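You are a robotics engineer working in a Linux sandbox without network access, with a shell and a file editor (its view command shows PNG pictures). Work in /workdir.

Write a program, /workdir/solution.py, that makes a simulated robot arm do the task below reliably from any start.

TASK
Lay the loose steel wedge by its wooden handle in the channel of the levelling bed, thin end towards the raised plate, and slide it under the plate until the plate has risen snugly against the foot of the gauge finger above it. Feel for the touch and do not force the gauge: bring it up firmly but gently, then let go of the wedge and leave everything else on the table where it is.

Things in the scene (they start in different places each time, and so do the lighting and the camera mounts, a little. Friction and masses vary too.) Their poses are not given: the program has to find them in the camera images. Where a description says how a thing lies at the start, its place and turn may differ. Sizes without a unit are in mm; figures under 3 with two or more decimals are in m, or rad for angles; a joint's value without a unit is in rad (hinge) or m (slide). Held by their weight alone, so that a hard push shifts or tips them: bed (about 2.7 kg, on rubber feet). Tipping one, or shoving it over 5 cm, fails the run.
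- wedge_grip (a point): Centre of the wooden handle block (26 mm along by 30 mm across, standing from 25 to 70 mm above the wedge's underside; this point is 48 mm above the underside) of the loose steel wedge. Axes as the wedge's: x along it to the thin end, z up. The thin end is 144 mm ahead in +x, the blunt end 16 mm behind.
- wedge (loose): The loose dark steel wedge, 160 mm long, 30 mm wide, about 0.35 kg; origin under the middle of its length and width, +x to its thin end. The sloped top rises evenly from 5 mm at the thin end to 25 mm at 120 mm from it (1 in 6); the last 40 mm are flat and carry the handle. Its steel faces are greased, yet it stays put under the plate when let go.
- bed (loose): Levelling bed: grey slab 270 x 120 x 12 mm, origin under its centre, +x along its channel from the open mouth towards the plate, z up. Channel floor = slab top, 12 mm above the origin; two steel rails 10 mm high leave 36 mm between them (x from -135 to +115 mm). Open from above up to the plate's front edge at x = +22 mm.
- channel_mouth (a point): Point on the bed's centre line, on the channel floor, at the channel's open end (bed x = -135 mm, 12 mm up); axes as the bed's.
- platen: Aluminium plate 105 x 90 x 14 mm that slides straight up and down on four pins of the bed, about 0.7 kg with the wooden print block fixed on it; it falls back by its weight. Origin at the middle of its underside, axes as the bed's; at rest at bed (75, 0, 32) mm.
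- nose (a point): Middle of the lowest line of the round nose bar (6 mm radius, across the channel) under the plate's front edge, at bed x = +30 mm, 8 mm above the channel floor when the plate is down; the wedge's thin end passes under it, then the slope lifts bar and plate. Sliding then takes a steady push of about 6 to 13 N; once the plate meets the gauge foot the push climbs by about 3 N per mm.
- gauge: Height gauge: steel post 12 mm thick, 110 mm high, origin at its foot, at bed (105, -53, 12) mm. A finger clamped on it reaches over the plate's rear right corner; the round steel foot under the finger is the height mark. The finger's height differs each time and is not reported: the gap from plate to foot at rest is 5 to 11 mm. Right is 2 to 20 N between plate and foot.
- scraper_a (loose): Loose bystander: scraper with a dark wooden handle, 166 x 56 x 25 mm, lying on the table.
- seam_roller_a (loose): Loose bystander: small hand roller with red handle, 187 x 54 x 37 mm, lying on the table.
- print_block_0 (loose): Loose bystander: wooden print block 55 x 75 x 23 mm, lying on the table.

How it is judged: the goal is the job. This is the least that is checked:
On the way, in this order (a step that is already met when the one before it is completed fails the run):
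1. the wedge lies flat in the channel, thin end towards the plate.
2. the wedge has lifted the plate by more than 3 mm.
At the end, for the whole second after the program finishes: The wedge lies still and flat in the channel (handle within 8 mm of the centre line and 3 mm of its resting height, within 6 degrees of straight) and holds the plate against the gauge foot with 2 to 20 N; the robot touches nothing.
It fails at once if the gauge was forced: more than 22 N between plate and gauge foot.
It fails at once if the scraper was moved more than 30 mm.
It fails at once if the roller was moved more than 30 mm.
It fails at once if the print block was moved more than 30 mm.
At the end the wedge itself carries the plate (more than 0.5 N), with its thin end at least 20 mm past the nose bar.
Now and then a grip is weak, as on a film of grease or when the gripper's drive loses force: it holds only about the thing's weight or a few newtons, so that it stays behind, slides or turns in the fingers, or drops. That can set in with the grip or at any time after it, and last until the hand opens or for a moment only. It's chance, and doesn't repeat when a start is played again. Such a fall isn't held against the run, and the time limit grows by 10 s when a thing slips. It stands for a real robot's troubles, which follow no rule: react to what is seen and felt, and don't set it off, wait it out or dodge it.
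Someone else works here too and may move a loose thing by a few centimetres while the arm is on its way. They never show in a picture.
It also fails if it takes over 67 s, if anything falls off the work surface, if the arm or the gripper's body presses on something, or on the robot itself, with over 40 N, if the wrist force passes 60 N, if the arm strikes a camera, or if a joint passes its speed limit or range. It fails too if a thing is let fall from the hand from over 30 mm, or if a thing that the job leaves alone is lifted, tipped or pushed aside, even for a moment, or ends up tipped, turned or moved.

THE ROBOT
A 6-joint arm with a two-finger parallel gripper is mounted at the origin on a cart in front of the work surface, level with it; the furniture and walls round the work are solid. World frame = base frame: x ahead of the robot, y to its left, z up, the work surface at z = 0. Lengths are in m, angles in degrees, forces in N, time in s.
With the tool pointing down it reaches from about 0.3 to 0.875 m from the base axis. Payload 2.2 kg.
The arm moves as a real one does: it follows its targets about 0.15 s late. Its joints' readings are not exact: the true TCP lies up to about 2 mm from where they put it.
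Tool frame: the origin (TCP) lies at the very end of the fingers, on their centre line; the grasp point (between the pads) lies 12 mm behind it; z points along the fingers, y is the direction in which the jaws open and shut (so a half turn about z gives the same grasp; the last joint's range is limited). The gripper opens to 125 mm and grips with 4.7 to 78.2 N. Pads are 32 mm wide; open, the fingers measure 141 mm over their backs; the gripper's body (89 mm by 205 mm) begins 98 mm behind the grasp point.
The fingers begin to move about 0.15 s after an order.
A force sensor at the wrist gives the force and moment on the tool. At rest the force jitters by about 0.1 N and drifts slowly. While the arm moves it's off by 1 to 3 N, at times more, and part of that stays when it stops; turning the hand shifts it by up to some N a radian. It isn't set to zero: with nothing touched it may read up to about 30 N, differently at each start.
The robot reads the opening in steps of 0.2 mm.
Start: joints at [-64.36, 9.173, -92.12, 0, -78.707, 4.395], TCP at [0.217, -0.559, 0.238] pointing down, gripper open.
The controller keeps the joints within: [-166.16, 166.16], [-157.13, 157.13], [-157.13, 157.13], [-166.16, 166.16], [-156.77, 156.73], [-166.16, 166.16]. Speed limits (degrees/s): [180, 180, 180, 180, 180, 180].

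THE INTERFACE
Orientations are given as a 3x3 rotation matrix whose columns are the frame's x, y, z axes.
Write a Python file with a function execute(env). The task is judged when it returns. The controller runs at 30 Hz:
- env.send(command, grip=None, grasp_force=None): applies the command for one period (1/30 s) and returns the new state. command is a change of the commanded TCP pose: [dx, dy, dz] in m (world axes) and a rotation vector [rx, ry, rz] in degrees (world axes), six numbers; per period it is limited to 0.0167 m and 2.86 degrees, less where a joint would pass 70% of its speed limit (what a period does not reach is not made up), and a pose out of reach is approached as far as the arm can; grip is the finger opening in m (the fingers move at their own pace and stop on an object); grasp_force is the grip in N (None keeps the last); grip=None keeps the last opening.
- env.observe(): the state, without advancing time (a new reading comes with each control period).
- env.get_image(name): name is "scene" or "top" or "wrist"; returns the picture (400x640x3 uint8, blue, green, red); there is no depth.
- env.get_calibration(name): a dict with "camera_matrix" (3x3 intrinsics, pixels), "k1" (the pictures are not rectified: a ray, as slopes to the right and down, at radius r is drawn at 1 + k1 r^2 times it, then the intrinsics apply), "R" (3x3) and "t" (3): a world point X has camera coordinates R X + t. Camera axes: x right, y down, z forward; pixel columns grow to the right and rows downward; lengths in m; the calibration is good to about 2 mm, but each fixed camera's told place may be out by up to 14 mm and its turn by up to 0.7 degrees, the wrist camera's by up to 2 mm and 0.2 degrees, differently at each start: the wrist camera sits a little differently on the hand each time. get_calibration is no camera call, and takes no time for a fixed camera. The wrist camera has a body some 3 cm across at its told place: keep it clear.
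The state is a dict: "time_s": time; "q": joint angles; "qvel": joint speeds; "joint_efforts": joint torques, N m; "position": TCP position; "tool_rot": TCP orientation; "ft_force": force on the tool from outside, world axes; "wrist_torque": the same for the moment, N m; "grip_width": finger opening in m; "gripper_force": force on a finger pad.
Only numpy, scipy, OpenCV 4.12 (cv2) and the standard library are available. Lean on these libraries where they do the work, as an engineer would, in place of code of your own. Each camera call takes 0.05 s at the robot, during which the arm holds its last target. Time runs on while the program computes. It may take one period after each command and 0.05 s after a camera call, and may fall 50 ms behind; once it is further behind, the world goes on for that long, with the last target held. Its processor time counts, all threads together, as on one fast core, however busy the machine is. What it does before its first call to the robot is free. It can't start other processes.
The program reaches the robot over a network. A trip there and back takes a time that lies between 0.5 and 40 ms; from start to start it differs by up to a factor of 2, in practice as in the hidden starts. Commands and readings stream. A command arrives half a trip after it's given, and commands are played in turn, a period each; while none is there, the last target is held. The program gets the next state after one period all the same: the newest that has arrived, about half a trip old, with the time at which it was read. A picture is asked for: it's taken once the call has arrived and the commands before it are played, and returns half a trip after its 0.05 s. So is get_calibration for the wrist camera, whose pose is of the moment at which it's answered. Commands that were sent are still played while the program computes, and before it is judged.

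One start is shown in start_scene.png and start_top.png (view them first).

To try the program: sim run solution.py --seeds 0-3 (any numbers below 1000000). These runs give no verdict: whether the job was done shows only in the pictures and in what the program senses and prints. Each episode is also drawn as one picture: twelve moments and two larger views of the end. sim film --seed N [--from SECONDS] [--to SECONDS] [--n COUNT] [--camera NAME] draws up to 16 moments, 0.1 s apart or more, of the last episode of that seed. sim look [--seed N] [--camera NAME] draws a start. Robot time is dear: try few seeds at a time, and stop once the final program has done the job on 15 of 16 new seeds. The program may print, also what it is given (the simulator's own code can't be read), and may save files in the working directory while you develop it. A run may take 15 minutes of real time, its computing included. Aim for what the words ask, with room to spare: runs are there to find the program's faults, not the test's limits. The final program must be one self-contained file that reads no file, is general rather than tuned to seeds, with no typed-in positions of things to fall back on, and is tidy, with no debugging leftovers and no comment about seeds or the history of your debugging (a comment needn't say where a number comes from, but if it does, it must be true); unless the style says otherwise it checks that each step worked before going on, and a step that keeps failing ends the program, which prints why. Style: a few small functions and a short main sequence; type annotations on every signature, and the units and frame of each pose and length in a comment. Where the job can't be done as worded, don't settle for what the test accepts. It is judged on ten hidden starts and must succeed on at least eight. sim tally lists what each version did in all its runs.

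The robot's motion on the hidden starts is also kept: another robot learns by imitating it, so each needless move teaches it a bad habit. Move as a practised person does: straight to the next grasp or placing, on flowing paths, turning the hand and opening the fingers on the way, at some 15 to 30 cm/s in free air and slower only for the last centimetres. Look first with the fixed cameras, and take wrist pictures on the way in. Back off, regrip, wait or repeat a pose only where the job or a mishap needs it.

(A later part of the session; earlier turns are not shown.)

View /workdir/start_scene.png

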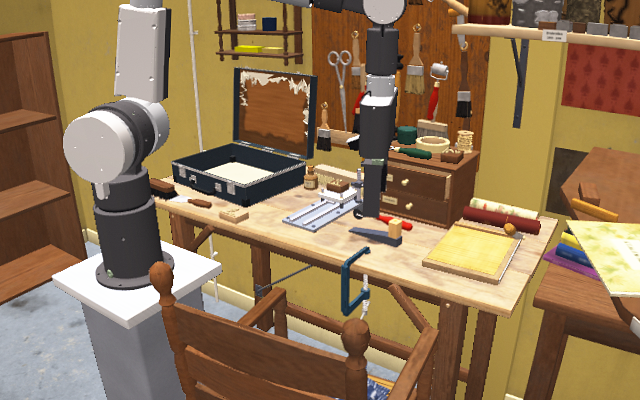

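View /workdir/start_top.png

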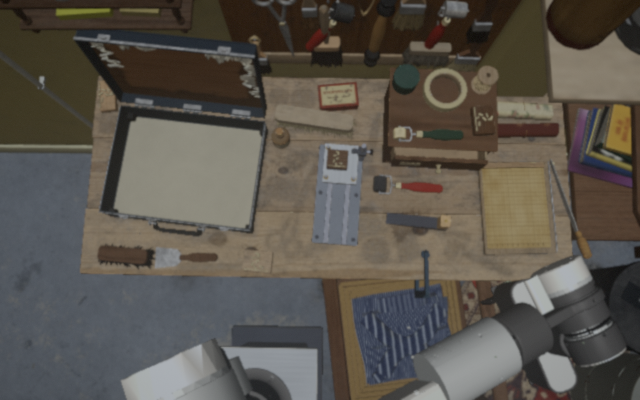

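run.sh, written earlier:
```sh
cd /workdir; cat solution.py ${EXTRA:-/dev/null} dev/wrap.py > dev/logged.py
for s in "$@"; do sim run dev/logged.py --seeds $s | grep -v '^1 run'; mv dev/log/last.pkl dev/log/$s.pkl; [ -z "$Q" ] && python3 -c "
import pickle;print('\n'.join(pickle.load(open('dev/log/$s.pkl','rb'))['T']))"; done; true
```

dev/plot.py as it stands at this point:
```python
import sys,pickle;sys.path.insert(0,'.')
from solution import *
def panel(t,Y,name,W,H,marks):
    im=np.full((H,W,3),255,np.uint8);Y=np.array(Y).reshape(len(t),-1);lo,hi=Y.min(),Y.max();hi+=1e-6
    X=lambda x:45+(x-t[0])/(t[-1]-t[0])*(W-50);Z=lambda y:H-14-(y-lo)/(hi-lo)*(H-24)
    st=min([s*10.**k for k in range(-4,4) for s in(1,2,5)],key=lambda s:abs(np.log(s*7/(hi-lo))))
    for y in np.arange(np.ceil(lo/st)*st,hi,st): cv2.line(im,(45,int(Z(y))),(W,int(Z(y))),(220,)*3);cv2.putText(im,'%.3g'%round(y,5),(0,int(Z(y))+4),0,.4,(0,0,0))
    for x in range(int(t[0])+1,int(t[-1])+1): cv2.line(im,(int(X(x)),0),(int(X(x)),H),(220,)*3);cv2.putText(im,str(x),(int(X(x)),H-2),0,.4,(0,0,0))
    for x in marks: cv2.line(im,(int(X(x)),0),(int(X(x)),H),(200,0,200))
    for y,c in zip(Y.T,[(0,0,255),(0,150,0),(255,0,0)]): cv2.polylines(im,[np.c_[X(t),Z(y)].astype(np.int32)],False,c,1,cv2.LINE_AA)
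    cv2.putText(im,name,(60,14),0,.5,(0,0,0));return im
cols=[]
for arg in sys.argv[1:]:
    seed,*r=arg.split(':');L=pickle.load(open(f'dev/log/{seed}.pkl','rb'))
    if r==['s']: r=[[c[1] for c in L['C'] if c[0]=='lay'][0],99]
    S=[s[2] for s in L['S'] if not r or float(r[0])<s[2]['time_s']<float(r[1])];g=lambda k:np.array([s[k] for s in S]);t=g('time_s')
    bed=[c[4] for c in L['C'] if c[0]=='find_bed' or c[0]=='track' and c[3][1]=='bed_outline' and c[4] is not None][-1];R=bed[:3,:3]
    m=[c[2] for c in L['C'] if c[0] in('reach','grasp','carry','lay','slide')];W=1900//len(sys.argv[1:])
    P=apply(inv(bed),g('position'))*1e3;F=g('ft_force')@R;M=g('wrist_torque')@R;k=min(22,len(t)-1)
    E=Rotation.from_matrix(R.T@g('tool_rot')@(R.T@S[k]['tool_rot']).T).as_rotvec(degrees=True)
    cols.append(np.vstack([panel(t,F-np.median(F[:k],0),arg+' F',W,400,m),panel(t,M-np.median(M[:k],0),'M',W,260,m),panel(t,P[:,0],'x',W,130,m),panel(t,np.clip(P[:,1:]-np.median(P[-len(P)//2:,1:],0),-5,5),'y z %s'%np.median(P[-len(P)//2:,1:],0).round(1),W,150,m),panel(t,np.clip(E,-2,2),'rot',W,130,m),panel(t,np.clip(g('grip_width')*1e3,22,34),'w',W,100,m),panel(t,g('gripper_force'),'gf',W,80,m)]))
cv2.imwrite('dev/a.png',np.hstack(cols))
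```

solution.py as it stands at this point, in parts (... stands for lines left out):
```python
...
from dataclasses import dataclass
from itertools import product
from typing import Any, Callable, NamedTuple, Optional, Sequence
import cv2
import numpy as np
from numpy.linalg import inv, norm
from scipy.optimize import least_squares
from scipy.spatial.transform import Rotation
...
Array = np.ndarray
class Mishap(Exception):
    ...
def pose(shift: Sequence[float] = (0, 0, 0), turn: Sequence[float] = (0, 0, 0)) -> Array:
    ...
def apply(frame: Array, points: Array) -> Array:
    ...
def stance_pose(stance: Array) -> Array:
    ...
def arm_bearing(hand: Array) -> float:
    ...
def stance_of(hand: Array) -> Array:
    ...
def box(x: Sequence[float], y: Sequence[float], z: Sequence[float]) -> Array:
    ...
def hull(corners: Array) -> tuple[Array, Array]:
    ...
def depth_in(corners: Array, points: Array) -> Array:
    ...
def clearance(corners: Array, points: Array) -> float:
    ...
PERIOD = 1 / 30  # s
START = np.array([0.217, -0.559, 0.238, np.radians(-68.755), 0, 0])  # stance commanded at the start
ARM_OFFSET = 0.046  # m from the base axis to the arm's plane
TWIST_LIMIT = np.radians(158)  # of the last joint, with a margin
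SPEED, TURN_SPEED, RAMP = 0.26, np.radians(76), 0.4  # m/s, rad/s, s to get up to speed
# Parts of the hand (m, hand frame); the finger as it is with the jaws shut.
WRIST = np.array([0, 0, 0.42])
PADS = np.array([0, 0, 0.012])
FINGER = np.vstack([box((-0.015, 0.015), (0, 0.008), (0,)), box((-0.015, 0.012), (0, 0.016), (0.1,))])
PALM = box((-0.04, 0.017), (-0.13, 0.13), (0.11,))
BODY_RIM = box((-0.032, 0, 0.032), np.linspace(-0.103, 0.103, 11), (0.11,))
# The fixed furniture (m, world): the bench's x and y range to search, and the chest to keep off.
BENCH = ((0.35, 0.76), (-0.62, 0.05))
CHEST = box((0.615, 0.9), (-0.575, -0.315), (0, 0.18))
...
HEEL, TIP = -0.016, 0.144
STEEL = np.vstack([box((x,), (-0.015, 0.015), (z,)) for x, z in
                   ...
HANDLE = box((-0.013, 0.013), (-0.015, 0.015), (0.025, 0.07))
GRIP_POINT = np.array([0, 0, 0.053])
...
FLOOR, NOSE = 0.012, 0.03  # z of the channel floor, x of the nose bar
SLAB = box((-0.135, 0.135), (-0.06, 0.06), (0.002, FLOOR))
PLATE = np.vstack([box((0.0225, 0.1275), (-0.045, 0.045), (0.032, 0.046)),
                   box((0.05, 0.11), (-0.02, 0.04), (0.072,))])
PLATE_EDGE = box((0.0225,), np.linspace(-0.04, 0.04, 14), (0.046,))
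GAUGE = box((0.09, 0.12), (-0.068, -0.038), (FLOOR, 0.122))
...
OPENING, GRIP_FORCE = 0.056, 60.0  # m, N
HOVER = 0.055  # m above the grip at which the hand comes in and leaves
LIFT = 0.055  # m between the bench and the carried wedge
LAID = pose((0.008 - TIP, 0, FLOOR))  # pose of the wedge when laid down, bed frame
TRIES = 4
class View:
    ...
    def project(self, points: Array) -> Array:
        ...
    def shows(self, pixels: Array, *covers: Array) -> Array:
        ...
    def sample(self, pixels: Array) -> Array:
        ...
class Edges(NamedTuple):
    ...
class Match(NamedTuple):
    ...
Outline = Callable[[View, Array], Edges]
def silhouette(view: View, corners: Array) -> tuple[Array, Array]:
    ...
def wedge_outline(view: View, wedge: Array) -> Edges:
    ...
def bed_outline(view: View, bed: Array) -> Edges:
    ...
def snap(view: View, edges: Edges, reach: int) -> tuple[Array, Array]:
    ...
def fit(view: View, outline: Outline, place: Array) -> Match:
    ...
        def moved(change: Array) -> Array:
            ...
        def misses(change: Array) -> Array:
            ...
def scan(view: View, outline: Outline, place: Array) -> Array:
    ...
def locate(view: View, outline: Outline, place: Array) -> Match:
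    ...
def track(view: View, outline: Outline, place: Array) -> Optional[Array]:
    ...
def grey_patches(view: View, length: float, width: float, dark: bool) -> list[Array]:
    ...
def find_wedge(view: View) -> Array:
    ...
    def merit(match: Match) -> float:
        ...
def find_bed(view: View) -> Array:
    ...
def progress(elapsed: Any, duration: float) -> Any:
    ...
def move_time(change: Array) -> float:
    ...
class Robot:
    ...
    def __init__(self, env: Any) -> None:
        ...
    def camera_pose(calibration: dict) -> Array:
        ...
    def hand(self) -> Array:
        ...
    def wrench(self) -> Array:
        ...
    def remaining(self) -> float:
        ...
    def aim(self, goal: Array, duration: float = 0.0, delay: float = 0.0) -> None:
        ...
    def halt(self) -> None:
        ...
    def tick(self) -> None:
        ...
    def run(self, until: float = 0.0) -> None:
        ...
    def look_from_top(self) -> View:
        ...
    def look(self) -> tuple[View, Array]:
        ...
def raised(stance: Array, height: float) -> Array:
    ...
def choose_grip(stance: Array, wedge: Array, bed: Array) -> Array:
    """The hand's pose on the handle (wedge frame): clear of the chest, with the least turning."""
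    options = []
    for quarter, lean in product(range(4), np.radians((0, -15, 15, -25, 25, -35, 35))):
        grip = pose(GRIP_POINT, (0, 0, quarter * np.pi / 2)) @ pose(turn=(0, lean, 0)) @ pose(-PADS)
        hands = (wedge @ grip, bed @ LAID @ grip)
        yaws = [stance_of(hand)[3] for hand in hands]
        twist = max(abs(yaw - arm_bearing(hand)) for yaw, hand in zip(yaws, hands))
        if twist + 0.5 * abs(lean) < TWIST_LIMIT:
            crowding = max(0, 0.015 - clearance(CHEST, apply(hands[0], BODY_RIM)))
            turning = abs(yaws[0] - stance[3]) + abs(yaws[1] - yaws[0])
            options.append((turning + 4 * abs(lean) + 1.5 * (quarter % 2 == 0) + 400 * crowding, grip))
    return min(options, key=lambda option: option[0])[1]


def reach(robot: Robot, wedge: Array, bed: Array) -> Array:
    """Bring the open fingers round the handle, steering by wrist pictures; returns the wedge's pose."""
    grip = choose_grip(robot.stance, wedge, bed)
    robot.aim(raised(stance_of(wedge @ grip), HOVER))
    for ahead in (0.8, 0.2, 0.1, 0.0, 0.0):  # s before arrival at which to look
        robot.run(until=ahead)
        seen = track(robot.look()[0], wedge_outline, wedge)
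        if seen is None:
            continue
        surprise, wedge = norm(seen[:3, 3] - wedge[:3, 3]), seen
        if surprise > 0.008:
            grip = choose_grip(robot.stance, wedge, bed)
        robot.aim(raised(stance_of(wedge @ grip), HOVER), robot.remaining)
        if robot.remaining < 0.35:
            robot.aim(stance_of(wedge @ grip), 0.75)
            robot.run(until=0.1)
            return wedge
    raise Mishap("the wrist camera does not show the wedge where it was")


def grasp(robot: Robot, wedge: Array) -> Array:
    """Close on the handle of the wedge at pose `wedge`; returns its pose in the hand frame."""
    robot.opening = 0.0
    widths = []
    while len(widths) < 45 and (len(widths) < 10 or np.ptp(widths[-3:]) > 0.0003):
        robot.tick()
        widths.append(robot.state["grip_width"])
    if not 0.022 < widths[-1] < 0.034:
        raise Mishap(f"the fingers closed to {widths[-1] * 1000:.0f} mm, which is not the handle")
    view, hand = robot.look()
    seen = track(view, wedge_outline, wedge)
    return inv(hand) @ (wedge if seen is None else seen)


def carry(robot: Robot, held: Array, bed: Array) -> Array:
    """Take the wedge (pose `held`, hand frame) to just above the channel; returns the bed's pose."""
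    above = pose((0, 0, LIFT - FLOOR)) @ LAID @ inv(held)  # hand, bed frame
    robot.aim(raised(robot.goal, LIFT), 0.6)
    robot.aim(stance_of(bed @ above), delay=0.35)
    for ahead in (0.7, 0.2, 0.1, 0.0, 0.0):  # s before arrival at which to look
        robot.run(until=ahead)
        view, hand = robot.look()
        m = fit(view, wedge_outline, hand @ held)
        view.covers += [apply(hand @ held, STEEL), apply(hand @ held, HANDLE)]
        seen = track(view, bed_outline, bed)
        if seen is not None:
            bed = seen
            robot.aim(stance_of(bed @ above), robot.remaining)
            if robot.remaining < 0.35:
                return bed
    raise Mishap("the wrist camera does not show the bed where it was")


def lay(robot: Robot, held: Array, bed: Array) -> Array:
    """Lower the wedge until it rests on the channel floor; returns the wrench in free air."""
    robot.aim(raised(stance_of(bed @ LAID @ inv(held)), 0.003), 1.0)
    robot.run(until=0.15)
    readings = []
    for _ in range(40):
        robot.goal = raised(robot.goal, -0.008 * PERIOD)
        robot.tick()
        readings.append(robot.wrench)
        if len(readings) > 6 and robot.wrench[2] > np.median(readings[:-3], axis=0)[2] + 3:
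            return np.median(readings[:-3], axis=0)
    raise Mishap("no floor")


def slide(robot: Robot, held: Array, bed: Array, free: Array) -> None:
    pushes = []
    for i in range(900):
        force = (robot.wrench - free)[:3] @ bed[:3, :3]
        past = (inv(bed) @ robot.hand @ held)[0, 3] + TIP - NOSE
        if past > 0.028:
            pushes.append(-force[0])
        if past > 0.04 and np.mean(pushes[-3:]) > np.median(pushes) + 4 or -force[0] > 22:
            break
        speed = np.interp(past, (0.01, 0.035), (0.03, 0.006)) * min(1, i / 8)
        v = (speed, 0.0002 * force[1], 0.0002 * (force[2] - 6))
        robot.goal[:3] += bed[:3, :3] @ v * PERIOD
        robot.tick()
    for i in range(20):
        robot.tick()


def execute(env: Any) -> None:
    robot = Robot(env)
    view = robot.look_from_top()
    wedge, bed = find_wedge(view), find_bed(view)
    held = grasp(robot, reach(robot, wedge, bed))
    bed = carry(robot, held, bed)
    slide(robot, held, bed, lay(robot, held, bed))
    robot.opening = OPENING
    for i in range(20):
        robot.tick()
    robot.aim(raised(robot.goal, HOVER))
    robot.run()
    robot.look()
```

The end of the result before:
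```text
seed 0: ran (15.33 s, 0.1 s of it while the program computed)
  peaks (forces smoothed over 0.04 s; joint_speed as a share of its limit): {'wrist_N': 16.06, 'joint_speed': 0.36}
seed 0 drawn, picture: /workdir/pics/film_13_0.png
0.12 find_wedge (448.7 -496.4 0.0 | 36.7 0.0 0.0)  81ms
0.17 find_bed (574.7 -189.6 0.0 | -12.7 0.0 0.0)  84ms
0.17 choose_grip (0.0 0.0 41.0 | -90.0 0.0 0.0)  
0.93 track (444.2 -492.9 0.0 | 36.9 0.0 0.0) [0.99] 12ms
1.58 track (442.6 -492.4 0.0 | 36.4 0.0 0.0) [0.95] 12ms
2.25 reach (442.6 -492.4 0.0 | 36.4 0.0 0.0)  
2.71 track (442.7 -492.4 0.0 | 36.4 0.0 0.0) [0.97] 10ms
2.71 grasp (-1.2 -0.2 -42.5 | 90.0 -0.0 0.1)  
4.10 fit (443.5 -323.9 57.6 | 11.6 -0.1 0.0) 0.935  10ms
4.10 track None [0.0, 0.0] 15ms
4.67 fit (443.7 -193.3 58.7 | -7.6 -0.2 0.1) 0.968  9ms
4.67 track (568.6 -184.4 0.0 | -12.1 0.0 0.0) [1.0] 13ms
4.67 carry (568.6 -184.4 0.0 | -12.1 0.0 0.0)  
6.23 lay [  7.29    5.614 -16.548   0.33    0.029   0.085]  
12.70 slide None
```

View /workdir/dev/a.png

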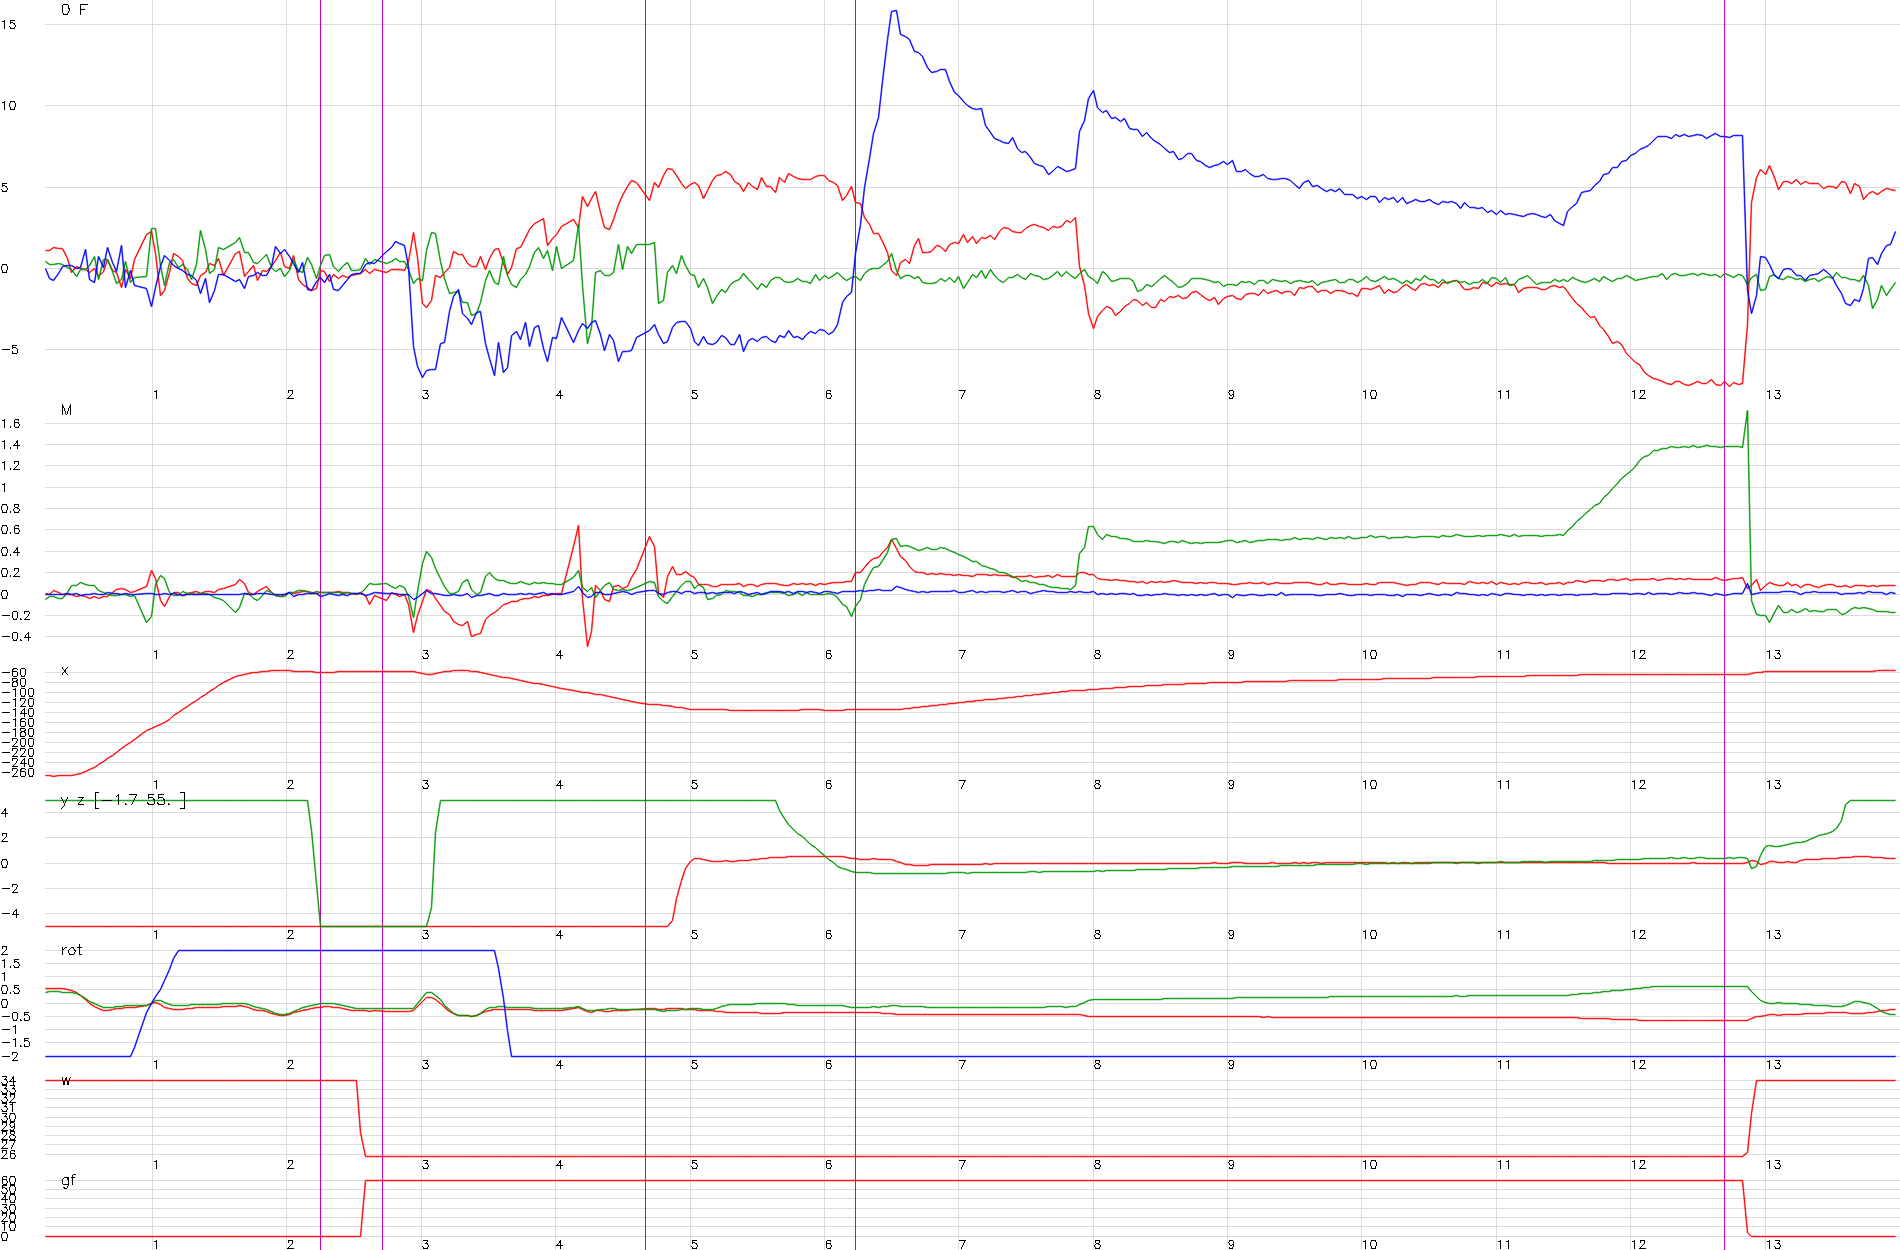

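```bash
cd /workdir; python3 - <<'E'
s=open('solution.py').read()
s=s.replace("1.5 * (quarter % 2 == 0)","5 * (quarter % 2 == 0)")
s=s.replace("PADS = np.array","SENSOR = np.array([0, 0, 0.25])\nPADS = np.array")
s=s.replace("TRIES = 4\n",'''STANDOFF = pose((-0.03, 0, LIFT - FLOOR)) @ LAID  # and where its way down begins, bed frame
PLATE_WEIGHT, SNUG = 6.9, 10.0  # N; SNUG is the force aimed for between plate and gauge foot
SEAT = np.array([0.04, 0, 0])  # m, wedge frame: where the floor is to bear the wedge
PRESS = 6.0  # N on the floor while sliding, the wedge's weight included
GIVE = np.array([0, 4e-4, 4e-4, 0.012, 0.012, 0.02])  # m/s per N and rad/s per N m, bed axes
# Stretches of the slide (m that the thin end is past the nose bar).
IDLE, LIFTING, DEEPEST = (-0.01, 0.012), (0.025, 0.044), 0.1
TRIES = 4
''')
a=s.index('def reach(')
s=s[:a]+'''def reach(robot: Robot, wedge: Array, bed: Array) -> Array:
    """Bring the open fingers round the handle, steering by wrist pictures; returns the wedge's pose."""
    for ahead in (0.0, 0.8, 0.2, 0.1, 0.0, 0.0):  # s before arrival at which to look
        robot.run(until=ahead)
        seen = track(robot.look()[0], wedge_outline, wedge)
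        wedge = wedge if seen is None else seen
        grip = stance_of(wedge @ choose_grip(robot.goal, wedge, bed))
        robot.aim(raised(grip, HOVER), robot.remaining)
        if seen is not None and robot.remaining < 0.25:
            robot.aim(grip, 0.75)
            robot.run(until=0.1)
            return wedge
    raise Mishap("the wrist camera does not show the wedge where it was")


def grasp(robot: Robot, wedge: Array) -> Array:
    """Close on the handle of the wedge at pose `wedge`; returns its pose in the hand frame."""
    robot.opening = 0.0
    widths = []
    while len(widths) < 45 and (len(widths) < 10 or np.ptp(widths[-3:]) > 0.0003):
        robot.tick()
        widths.append(robot.state["grip_width"])
    if not 0.022 < widths[-1] < 0.034:
        raise Mishap(f"the fingers closed to {widths[-1] * 1000:.0f} mm, which is not the handle")
    view, hand = robot.look()
    seen = track(view, wedge_outline, wedge)
    return inv(hand) @ (wedge if seen is None else seen)


def check_hold(view: View, wedge: Array) -> tuple:
    match = fit(view, wedge_outline, wedge)
    return match.support, norm(apply(match.place, STEEL) - apply(wedge, STEEL), axis=1).max()


def inspect(robot: Robot, held: Array, bed: Array) -> Optional[Array]:
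    """Check that the wedge still has the pose `held` (hand frame); returns the bed's pose if seen."""
    view, hand = robot.look()
    support, shift = check_hold(view, hand @ held)
    if support < 0.6 or shift > 0.003:
        raise Mishap("the wedge slipped in the fingers")
    view.covers += [apply(hand @ held, STEEL), apply(hand @ held, HANDLE)]
    return track(view, bed_outline, bed)


def detour(start: Array, end: Array, held: Array, bed: Array) -> Array:
    """The least swerve (change of stance) towards the robot that keeps the thin end off tall things."""
    duration = move_time(end - start)
    times = np.linspace(0, duration, 25)[3:, None]
    bulge = progress(times, duration / 2) - progress(times - duration / 2, duration / 2)
    hands = [stance_pose(stance) for stance in start + progress(times, duration) * (end - start)]
    corners = np.array([apply(hand @ held, STEEL) for hand in hands])
    for size in np.arange(0, 0.11, 0.02):
        swerve = -size * bed[:3, 0]
        swept = (corners + bulge[..., None] * swerve).reshape(-1, 3)
        if min(clearance(thing, swept) for thing in (CHEST, apply(bed, PLATE), apply(bed, GAUGE))) > 0.02:
            break
    return np.r_[swerve, 0, 0, 0]


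def carry(robot: Robot, held: Array, bed: Array) -> Array:
    """Take the wedge (pose `held`, hand frame) to above the channel; returns the bed's pose."""
    robot.aim(raised(robot.goal, LIFT), 0.65)
    robot.run(until=0.25)
    inspect(robot, held, bed)
    end = stance_of(bed @ STANDOFF @ inv(held))
    duration, swerve = move_time(end - robot.goal), detour(robot.goal, end, held, bed)
    robot.aim(end)
    robot.aim(end + swerve, duration / 2)
    robot.aim(end, duration / 2, delay=duration / 2)
    for ahead in (*np.arange(0.25, duration - 0.3, 0.6)[::-1], 0.1, 0.0, 0.0):  # s before arrival
        robot.run(until=ahead)
        seen = inspect(robot, held, bed)
        if seen is not None:
            bed = seen
            robot.aim(stance_of(bed @ STANDOFF @ inv(held)), robot.remaining)
            if robot.remaining < 0.5:
                return bed
    raise Mishap("the wrist camera does not show the bed where it was")


def lay(robot: Robot, held: Array, bed: Array) -> tuple[Array, Array]:
    """Lower the wedge on to the channel floor; returns the bed's pose and the wrench in free air."""
    robot.aim(raised(stance_of(bed @ LAID @ inv(held)), 0.015), 0.75)
    robot.run(until=0.1)
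    seen = inspect(robot, held, bed)
    bed = bed if seen is None else seen
    robot.aim(raised(stance_of(bed @ LAID @ inv(held)), 0.015))
    readings = [robot.wrench] * 4
    while True:
        height = (robot.hand @ held)[2, 3] - FLOOR
        free = np.median(readings[-13:-3], axis=0)
        if robot.wrench[2] > free[2] + (2.5 if height < 0.003 else 5) or height < -0.006:
            break
        robot.goal[2] -= np.clip(2.5 * height, 0.005, 0.03) * PERIOD
        robot.tick()
        readings.append(robot.wrench)
    if abs(height) > 0.005:
        raise Mishap(f"the wedge stopped {height * 1000:.0f} mm above the channel floor")
    return bed, free


def bearing(robot: Robot, held: Array, bed: Array, free: Array) -> Array:
    """Force (N) and moment (N m, about SEAT) of the bed and the plate on the wedge, bed axes."""
    force, moment = np.split(robot.wrench - free, 2)
    lever = apply(robot.hand, SENSOR) - apply(robot.hand @ held, SEAT)
    return np.r_[force @ bed[:3, :3], (moment + np.cross(lever, force)) @ bed[:3, :3]]


def glide(robot: Robot, held: Array, bed: Array, load: Array, speed: float) -> None:
    """Go along the channel at `speed` (m/s) for a period, giving way so that the wedge lies flat."""
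    step = (GIVE * (load - (0, 0, PRESS, 0, 0, 0)) + (speed, 0, 0, 0, 0, 0)) * PERIOD
    hand = stance_pose(robot.goal)
    seat = pose(apply(hand @ held, SEAT) - bed[:3, 3]) @ bed
    robot.goal = stance_of(seat @ pose(step[:3], step[3:]) @ inv(seat) @ hand)
    robot.tick()


def slide(robot: Robot, held: Array, bed: Array, free: Array) -> None:
    """Push the wedge in until the push has climbed by what SNUG at the gauge takes."""
    idle, lifting, pushes = [], [], []
    for count in range(900):
        load = bearing(robot, held, bed, free)
        past = (inv(bed) @ robot.hand @ held)[0, 3] + TIP - NOSE
        pushes.append(-load[0] - 0.3 * (load[2] - PRESS))
        speed = np.interp(past, (0.005, 0.025, 0.044), (0.035, 0.018, 0.009)) * min(1, count / 8)
        if IDLE[0] < past < IDLE[1]:
            idle.append(pushes[-1])
        elif LIFTING[0] < past < LIFTING[1]:
            lifting.append(pushes[-1])
        elif past >= LIFTING[1]:
            climb = np.clip((np.median(lifting) - np.median(idle)) * SNUG / PLATE_WEIGHT, 5, 9.5)
            short = np.median(lifting) + climb - np.mean(pushes[-4:])
            if short < 0 or past > DEEPEST or -load[0] > 26:
                print("idle %.2f lift %.2f climb %.2f past %.4f" % (np.median(idle), np.median(lifting), climb, past), load.round(2))
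                break
            speed = np.clip(0.0013 * short, 0.0015, speed)
        if count % 20 == 19:
            view, hand = robot.look()
            check_hold(view, hand @ held)
        glide(robot, held, bed, load, speed)
    for _ in range(30):
        load = bearing(robot, held, bed, free)
        if load[0] > -6:
            break
        glide(robot, held, bed, load, -0.015)


def execute(env: Any) -> None:
    robot = Robot(env)
    view = robot.look_from_top()
    wedge, bed = find_wedge(view), find_bed(view)
    held = grasp(robot, reach(robot, wedge, bed))
    bed = carry(robot, held, bed)
    slide(robot, held, *lay(robot, held, bed))
    robot.opening = OPENING
    for i in range(10):
        robot.tick()
    robot.aim(raised(robot.goal, HOVER))
    robot.run()
    robot.look()
'''
open('solution.py','w').write(s)
s=open('dev/plot.py').read()
s=s.replace("    E=Rot","    M=M+np.cross((-g('tool_rot')[:,:,2]*.25)@R+(-.04,0,.042),F)\n    E=Rot").replace("L['C'] if c[0]=='lay'][0],99]","L['C'] if c[0]=='lay'][0]+.8,99]")
open('dev/plot.py','w').write(s)
E
bash dev/run.sh 0 11; python3 dev/plot.py 0:s 11:s
```

View /workdir/dev/a.png

```text
seed 0: ran (16.31 s, 0.11 s of it while the program computed)
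  peaks (forces smoothed over 0.04 s; joint_speed as a share of its limit): {'wrist_N': 13.94, 'joint_speed': 0.36}
  printed:
    idle 1.39 lift 5.73 climb 6.29 past 0.0517 [-12.55  -0.35   7.18  -0.02  -0.27  -0.03]
seed 0 drawn, picture: /workdir/pics/film_14_0.png
0.12 find_wedge (448.7 -496.4 0.0 | 36.7 0.0 0.0)  81ms
0.17 find_bed (574.7 -189.6 0.0 | -12.7 0.0 0.0)  80ms
0.23 track (443.5 -492.7 0.0 | 36.8 0.0 0.0) [0.96] 12ms
0.23 choose_grip (0.0 0.0 41.0 | -90.0 0.0 0.0)  
0.95 track (444.3 -492.9 0.0 | 37.0 0.0 0.0) [1.0] 13ms
0.95 choose_grip (0.0 0.0 41.0 | -90.0 0.0 0.0)  
1.61 track (442.6 -492.6 0.0 | 36.4 0.0 0.0) [0.98] 14ms
1.61 choose_grip (0.0 0.0 41.0 | -90.0 0.0 0.0)  
2.27 reach (442.6 -492.6 0.0 | 36.4 0.0 0.0)  
2.73 track (442.8 -492.5 0.0 | 36.4 0.0 0.0) [0.95] 10ms
2.73 grasp (-1.2 -0.1 -42.4 | 90.0 -0.0 0.1)  
3.23 fit (440.2 -489.4 20.8 | 36.4 0.0 0.4) 0.937  8ms
3.23 check_hold 0.937 0.0  
3.23 track None [0.0, 0.0] 18ms
3.23 inspect None  
3.23 detour [-0.  0. -0.  0.  0.  0.]  
4.17 fit (431.2 -352.5 56.9 | 16.2 -0.1 0.1) 0.857  9ms
4.17 check_hold 0.857 0.0  
4.17 track None [0.0, 0.0] 16ms
4.17 inspect None  
4.83 fit (419.0 -200.0 58.3 | -5.8 -0.2 -0.0) 1.0  9ms
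4.83 check_hold 1.0 0.0  
4.83 track (568.3 -185.3 0.0 | -12.0 0.0 0.0) [0.98] 12ms
4.83 inspect (568.3 -185.3 0.0 | -12.0 0.0 0.0)  
4.83 carry (568.3 -185.3 0.0 | -12.0 0.0 0.0)  
5.55 fit (430.1 -156.5 31.3 | -12.1 0.1 0.0) 0.968  10ms
5.55 check_hold 0.968 0.0  
5.55 track (568.7 -185.8 0.0 | -12.2 0.0 0.0) [0.98] 13ms
5.55 inspect (568.7 -185.8 0.0 | -12.2 0.0 0.0)  
6.52 lay (568.7 -185.8 0.0 | -12.2 0.0 0.0) [  6.937   5.631 -16.634   0.326   0.039   0.081]  
7.21 fit (448.2 -160.2 11.8 | -12.1 -0.1 -0.1) 0.937  9ms
7.21 check_hold 0.937 0.0  
7.94 fit (469.8 -164.7 11.9 | -11.7 -0.1 -0.0) 0.742  10ms
7.94 check_hold 0.742 0.001  
8.68 fit (483.3 -167.6 12.0 | -11.7 0.1 -0.0) 0.694  8ms
8.68 check_hold 0.694 0.001  
9.41 fit (492.3 -169.4 12.0 | -11.8 -0.0 0.0) 0.639  8ms
9.41 check_hold 0.639 0.001  
10.13 fit (499.7 -171.1 12.0 | -11.7 -0.1 -0.0) 0.623  9ms
10.13 check_hold 0.623 0.001  
10.86 fit (505.4 -172.3 12.0 | -11.8 -0.2 0.0) 0.597  9ms
10.86 check_hold 0.597 0.001  
11.58 fit (506.6 -172.5 12.0 | -11.7 0.0 0.0) 0.613  9ms
11.58 check_hold 0.613 0.001  
12.32 fit (507.0 -172.6 12.0 | -11.8 -0.0 0.0) 0.607  9ms
12.32 check_hold 0.607 0.001  
13.05 fit (507.5 -172.7 12.0 | -11.9 -0.1 0.0) 0.597  9ms
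13.05 check_hold 0.597 0.001  
14.02 slide None  
seed 11: ran (3.73 s, 0.11 s of it while the program computed)
  peaks (forces smoothed over 0.04 s; joint_speed as a share of its limit): {'wrist_N': 11.37, 'joint_speed': 0.33}
  printed:
    last):
      File "/workdir/dev/logged.py", line 647, in execute
        try: _exec(_Env(env))
             ~~~~~^^^^^^^^^^^
      File "/workdir/dev/logged.py", line 600, in execute
        held = grasp(robot, reach(robot, wedge, bed))
                            ~~~~~^^^^^^^^^^^^^^^^^^^
      File "/workdir/dev/logged.py", line 636, in g
        try: r=f(*a,**k)
               ~^^^^^^^^
      File "/workdir/dev/logged.py", line 459, in reach
        robot.run(until=0.1)
        ~~~~~~~~~^^^^^^^^^^^
      File "/workdir/dev/logged.py", line 407, in run
        raise Mishap("the hand ran into something")
    program.Mishap: the hand ran into something
seed 11 drawn, picture: /workdir/pics/film_15_11.png
0.11 find_wedge (555.9 -401.9 0.0 | -138.6 0.0 0.0)  80ms
0.17 find_bed (511.4 -184.5 0.0 | -11.9 0.0 0.0)  82ms
0.22 track (568.5 -400.6 0.0 | -138.6 0.0 0.0) [0.95] 12ms
0.22 choose_grip (0.0 6.9 43.2 | 90.0 -35.0 0.0)  
1.48 track (572.5 -399.5 0.0 | -138.4 0.0 0.0) [0.96] 13ms
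1.48 choose_grip (0.0 6.9 43.2 | 90.0 -35.0 0.0)  
2.12 track (574.2 -398.2 0.0 | -138.3 0.0 0.0) [1.0] 13ms
2.12 choose_grip (0.0 6.9 43.2 | 90.0 -35.0 0.0)  
Traceback (most recent call last):
  File "/workdir/dev/plot.py", line 15, in <module>
    if r==['s']: r=[[c[1] for c in L['C'] if c[0]=='lay'][0]+.8,99]
                    ~~~~~~~~~~~~~~~~~~~~~~~~~~~~~~~~~~~~~^^^
IndexError: list index out of range
```

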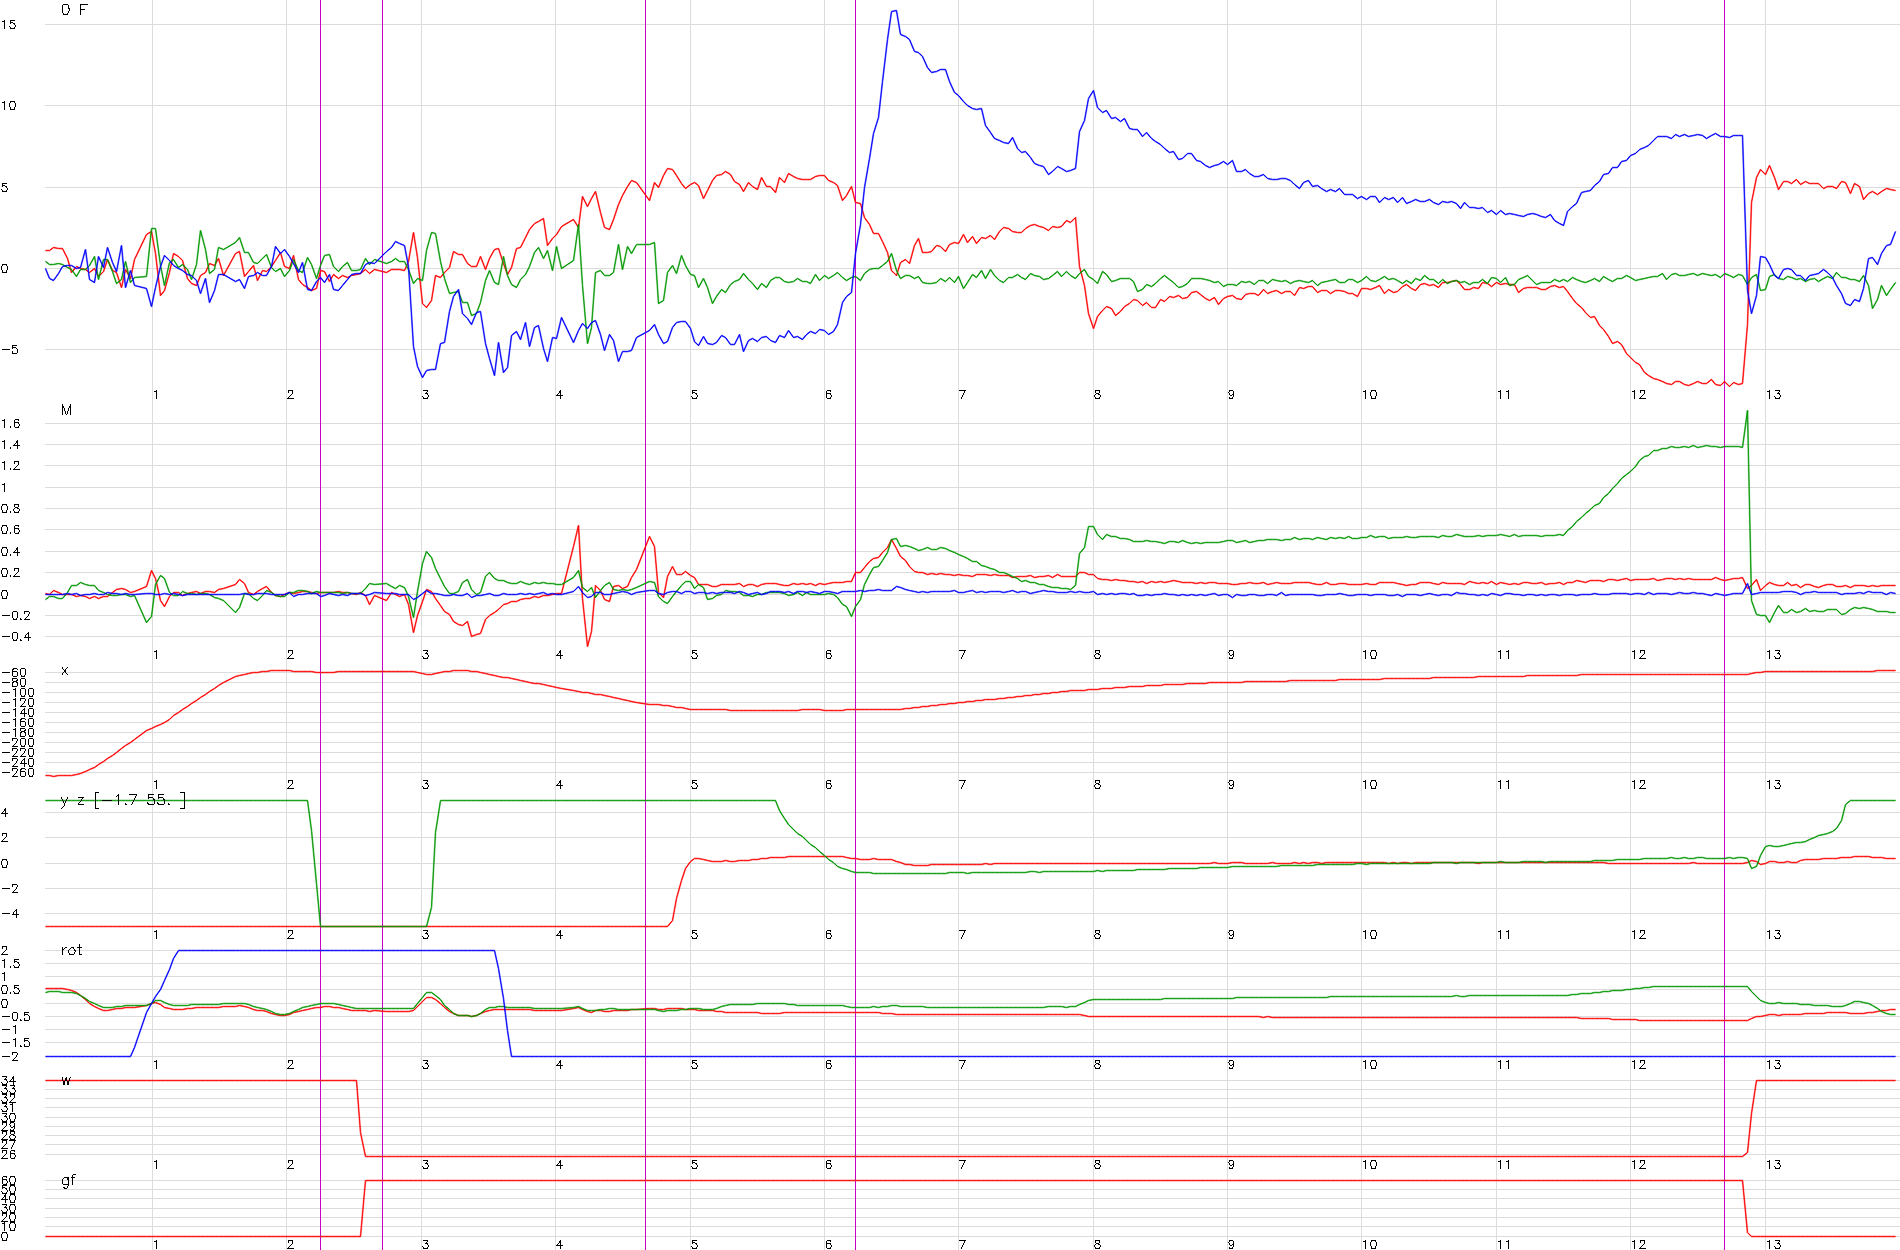

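```bash
cd /workdir; python3 dev/plot.py 0:s; python3 -c "
import pickle,numpy as np
np.set_printoptions(precision=3,suppress=True,linewidth=200)
L=pickle.load(open('dev/log/11.pkl','rb'))
for c,k,s in L['S'][-12:]: print(s['time_s'],s['position'],s['ft_force'],s['wrist_torque'])
print(s['tool_rot'],s['q'])"
```

View /workdir/dev/a.png

View /workdir/pics/film_15_11.png

```text
2.0083 [ 0.53  -0.425  0.115] [-6.244  4.623 -4.412] [0.658 0.472 0.024]
2.0417 [ 0.538 -0.421  0.113] [-5.619  5.955 -4.436] [0.675 0.461 0.042]
2.075 [ 0.544 -0.418  0.11 ] [-6.162  6.509 -4.361] [0.7   0.464 0.054]
2.1583 [ 0.558 -0.411  0.103] [-4.552  6.383 -5.765] [0.794 0.417 0.142]
2.1917 [ 0.562 -0.409  0.101] [-6.17   6.346 -6.628] [0.815 0.538 0.082]
2.225 [ 0.564 -0.408  0.1  ] [-8.027  5.886 -5.944] [0.74  0.608 0.002]
2.2583 [ 0.568 -0.407  0.1  ] [-7.375  5.666 -5.092] [0.673 0.571 0.027]
2.2917 [ 0.57  -0.406  0.099] [-6.137  4.976 -4.3  ] [0.707 0.52  0.054]
2.325 [ 0.573 -0.405  0.098] [-5.663  5.472 -4.671] [0.71  0.503 0.08 ]
2.3583 [ 0.575 -0.404  0.097] [-6.075  5.907 -3.707] [ 0.616  0.539 -0.002]
2.3917 [ 0.575 -0.404  0.096] [-11.398   7.08    1.299] [ 0.43   0.974 -0.328]
2.425 [ 0.576 -0.404  0.095] [-14.258   6.848   4.137] [ 0.268  1.15  -0.526]
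[[ 0.545 -0.75   0.375]
 [-0.615 -0.661 -0.429]
 [ 0.57   0.003 -0.821]] [ -25.006    6.752 -123.615  -38.674  -21.638   56.285]
```

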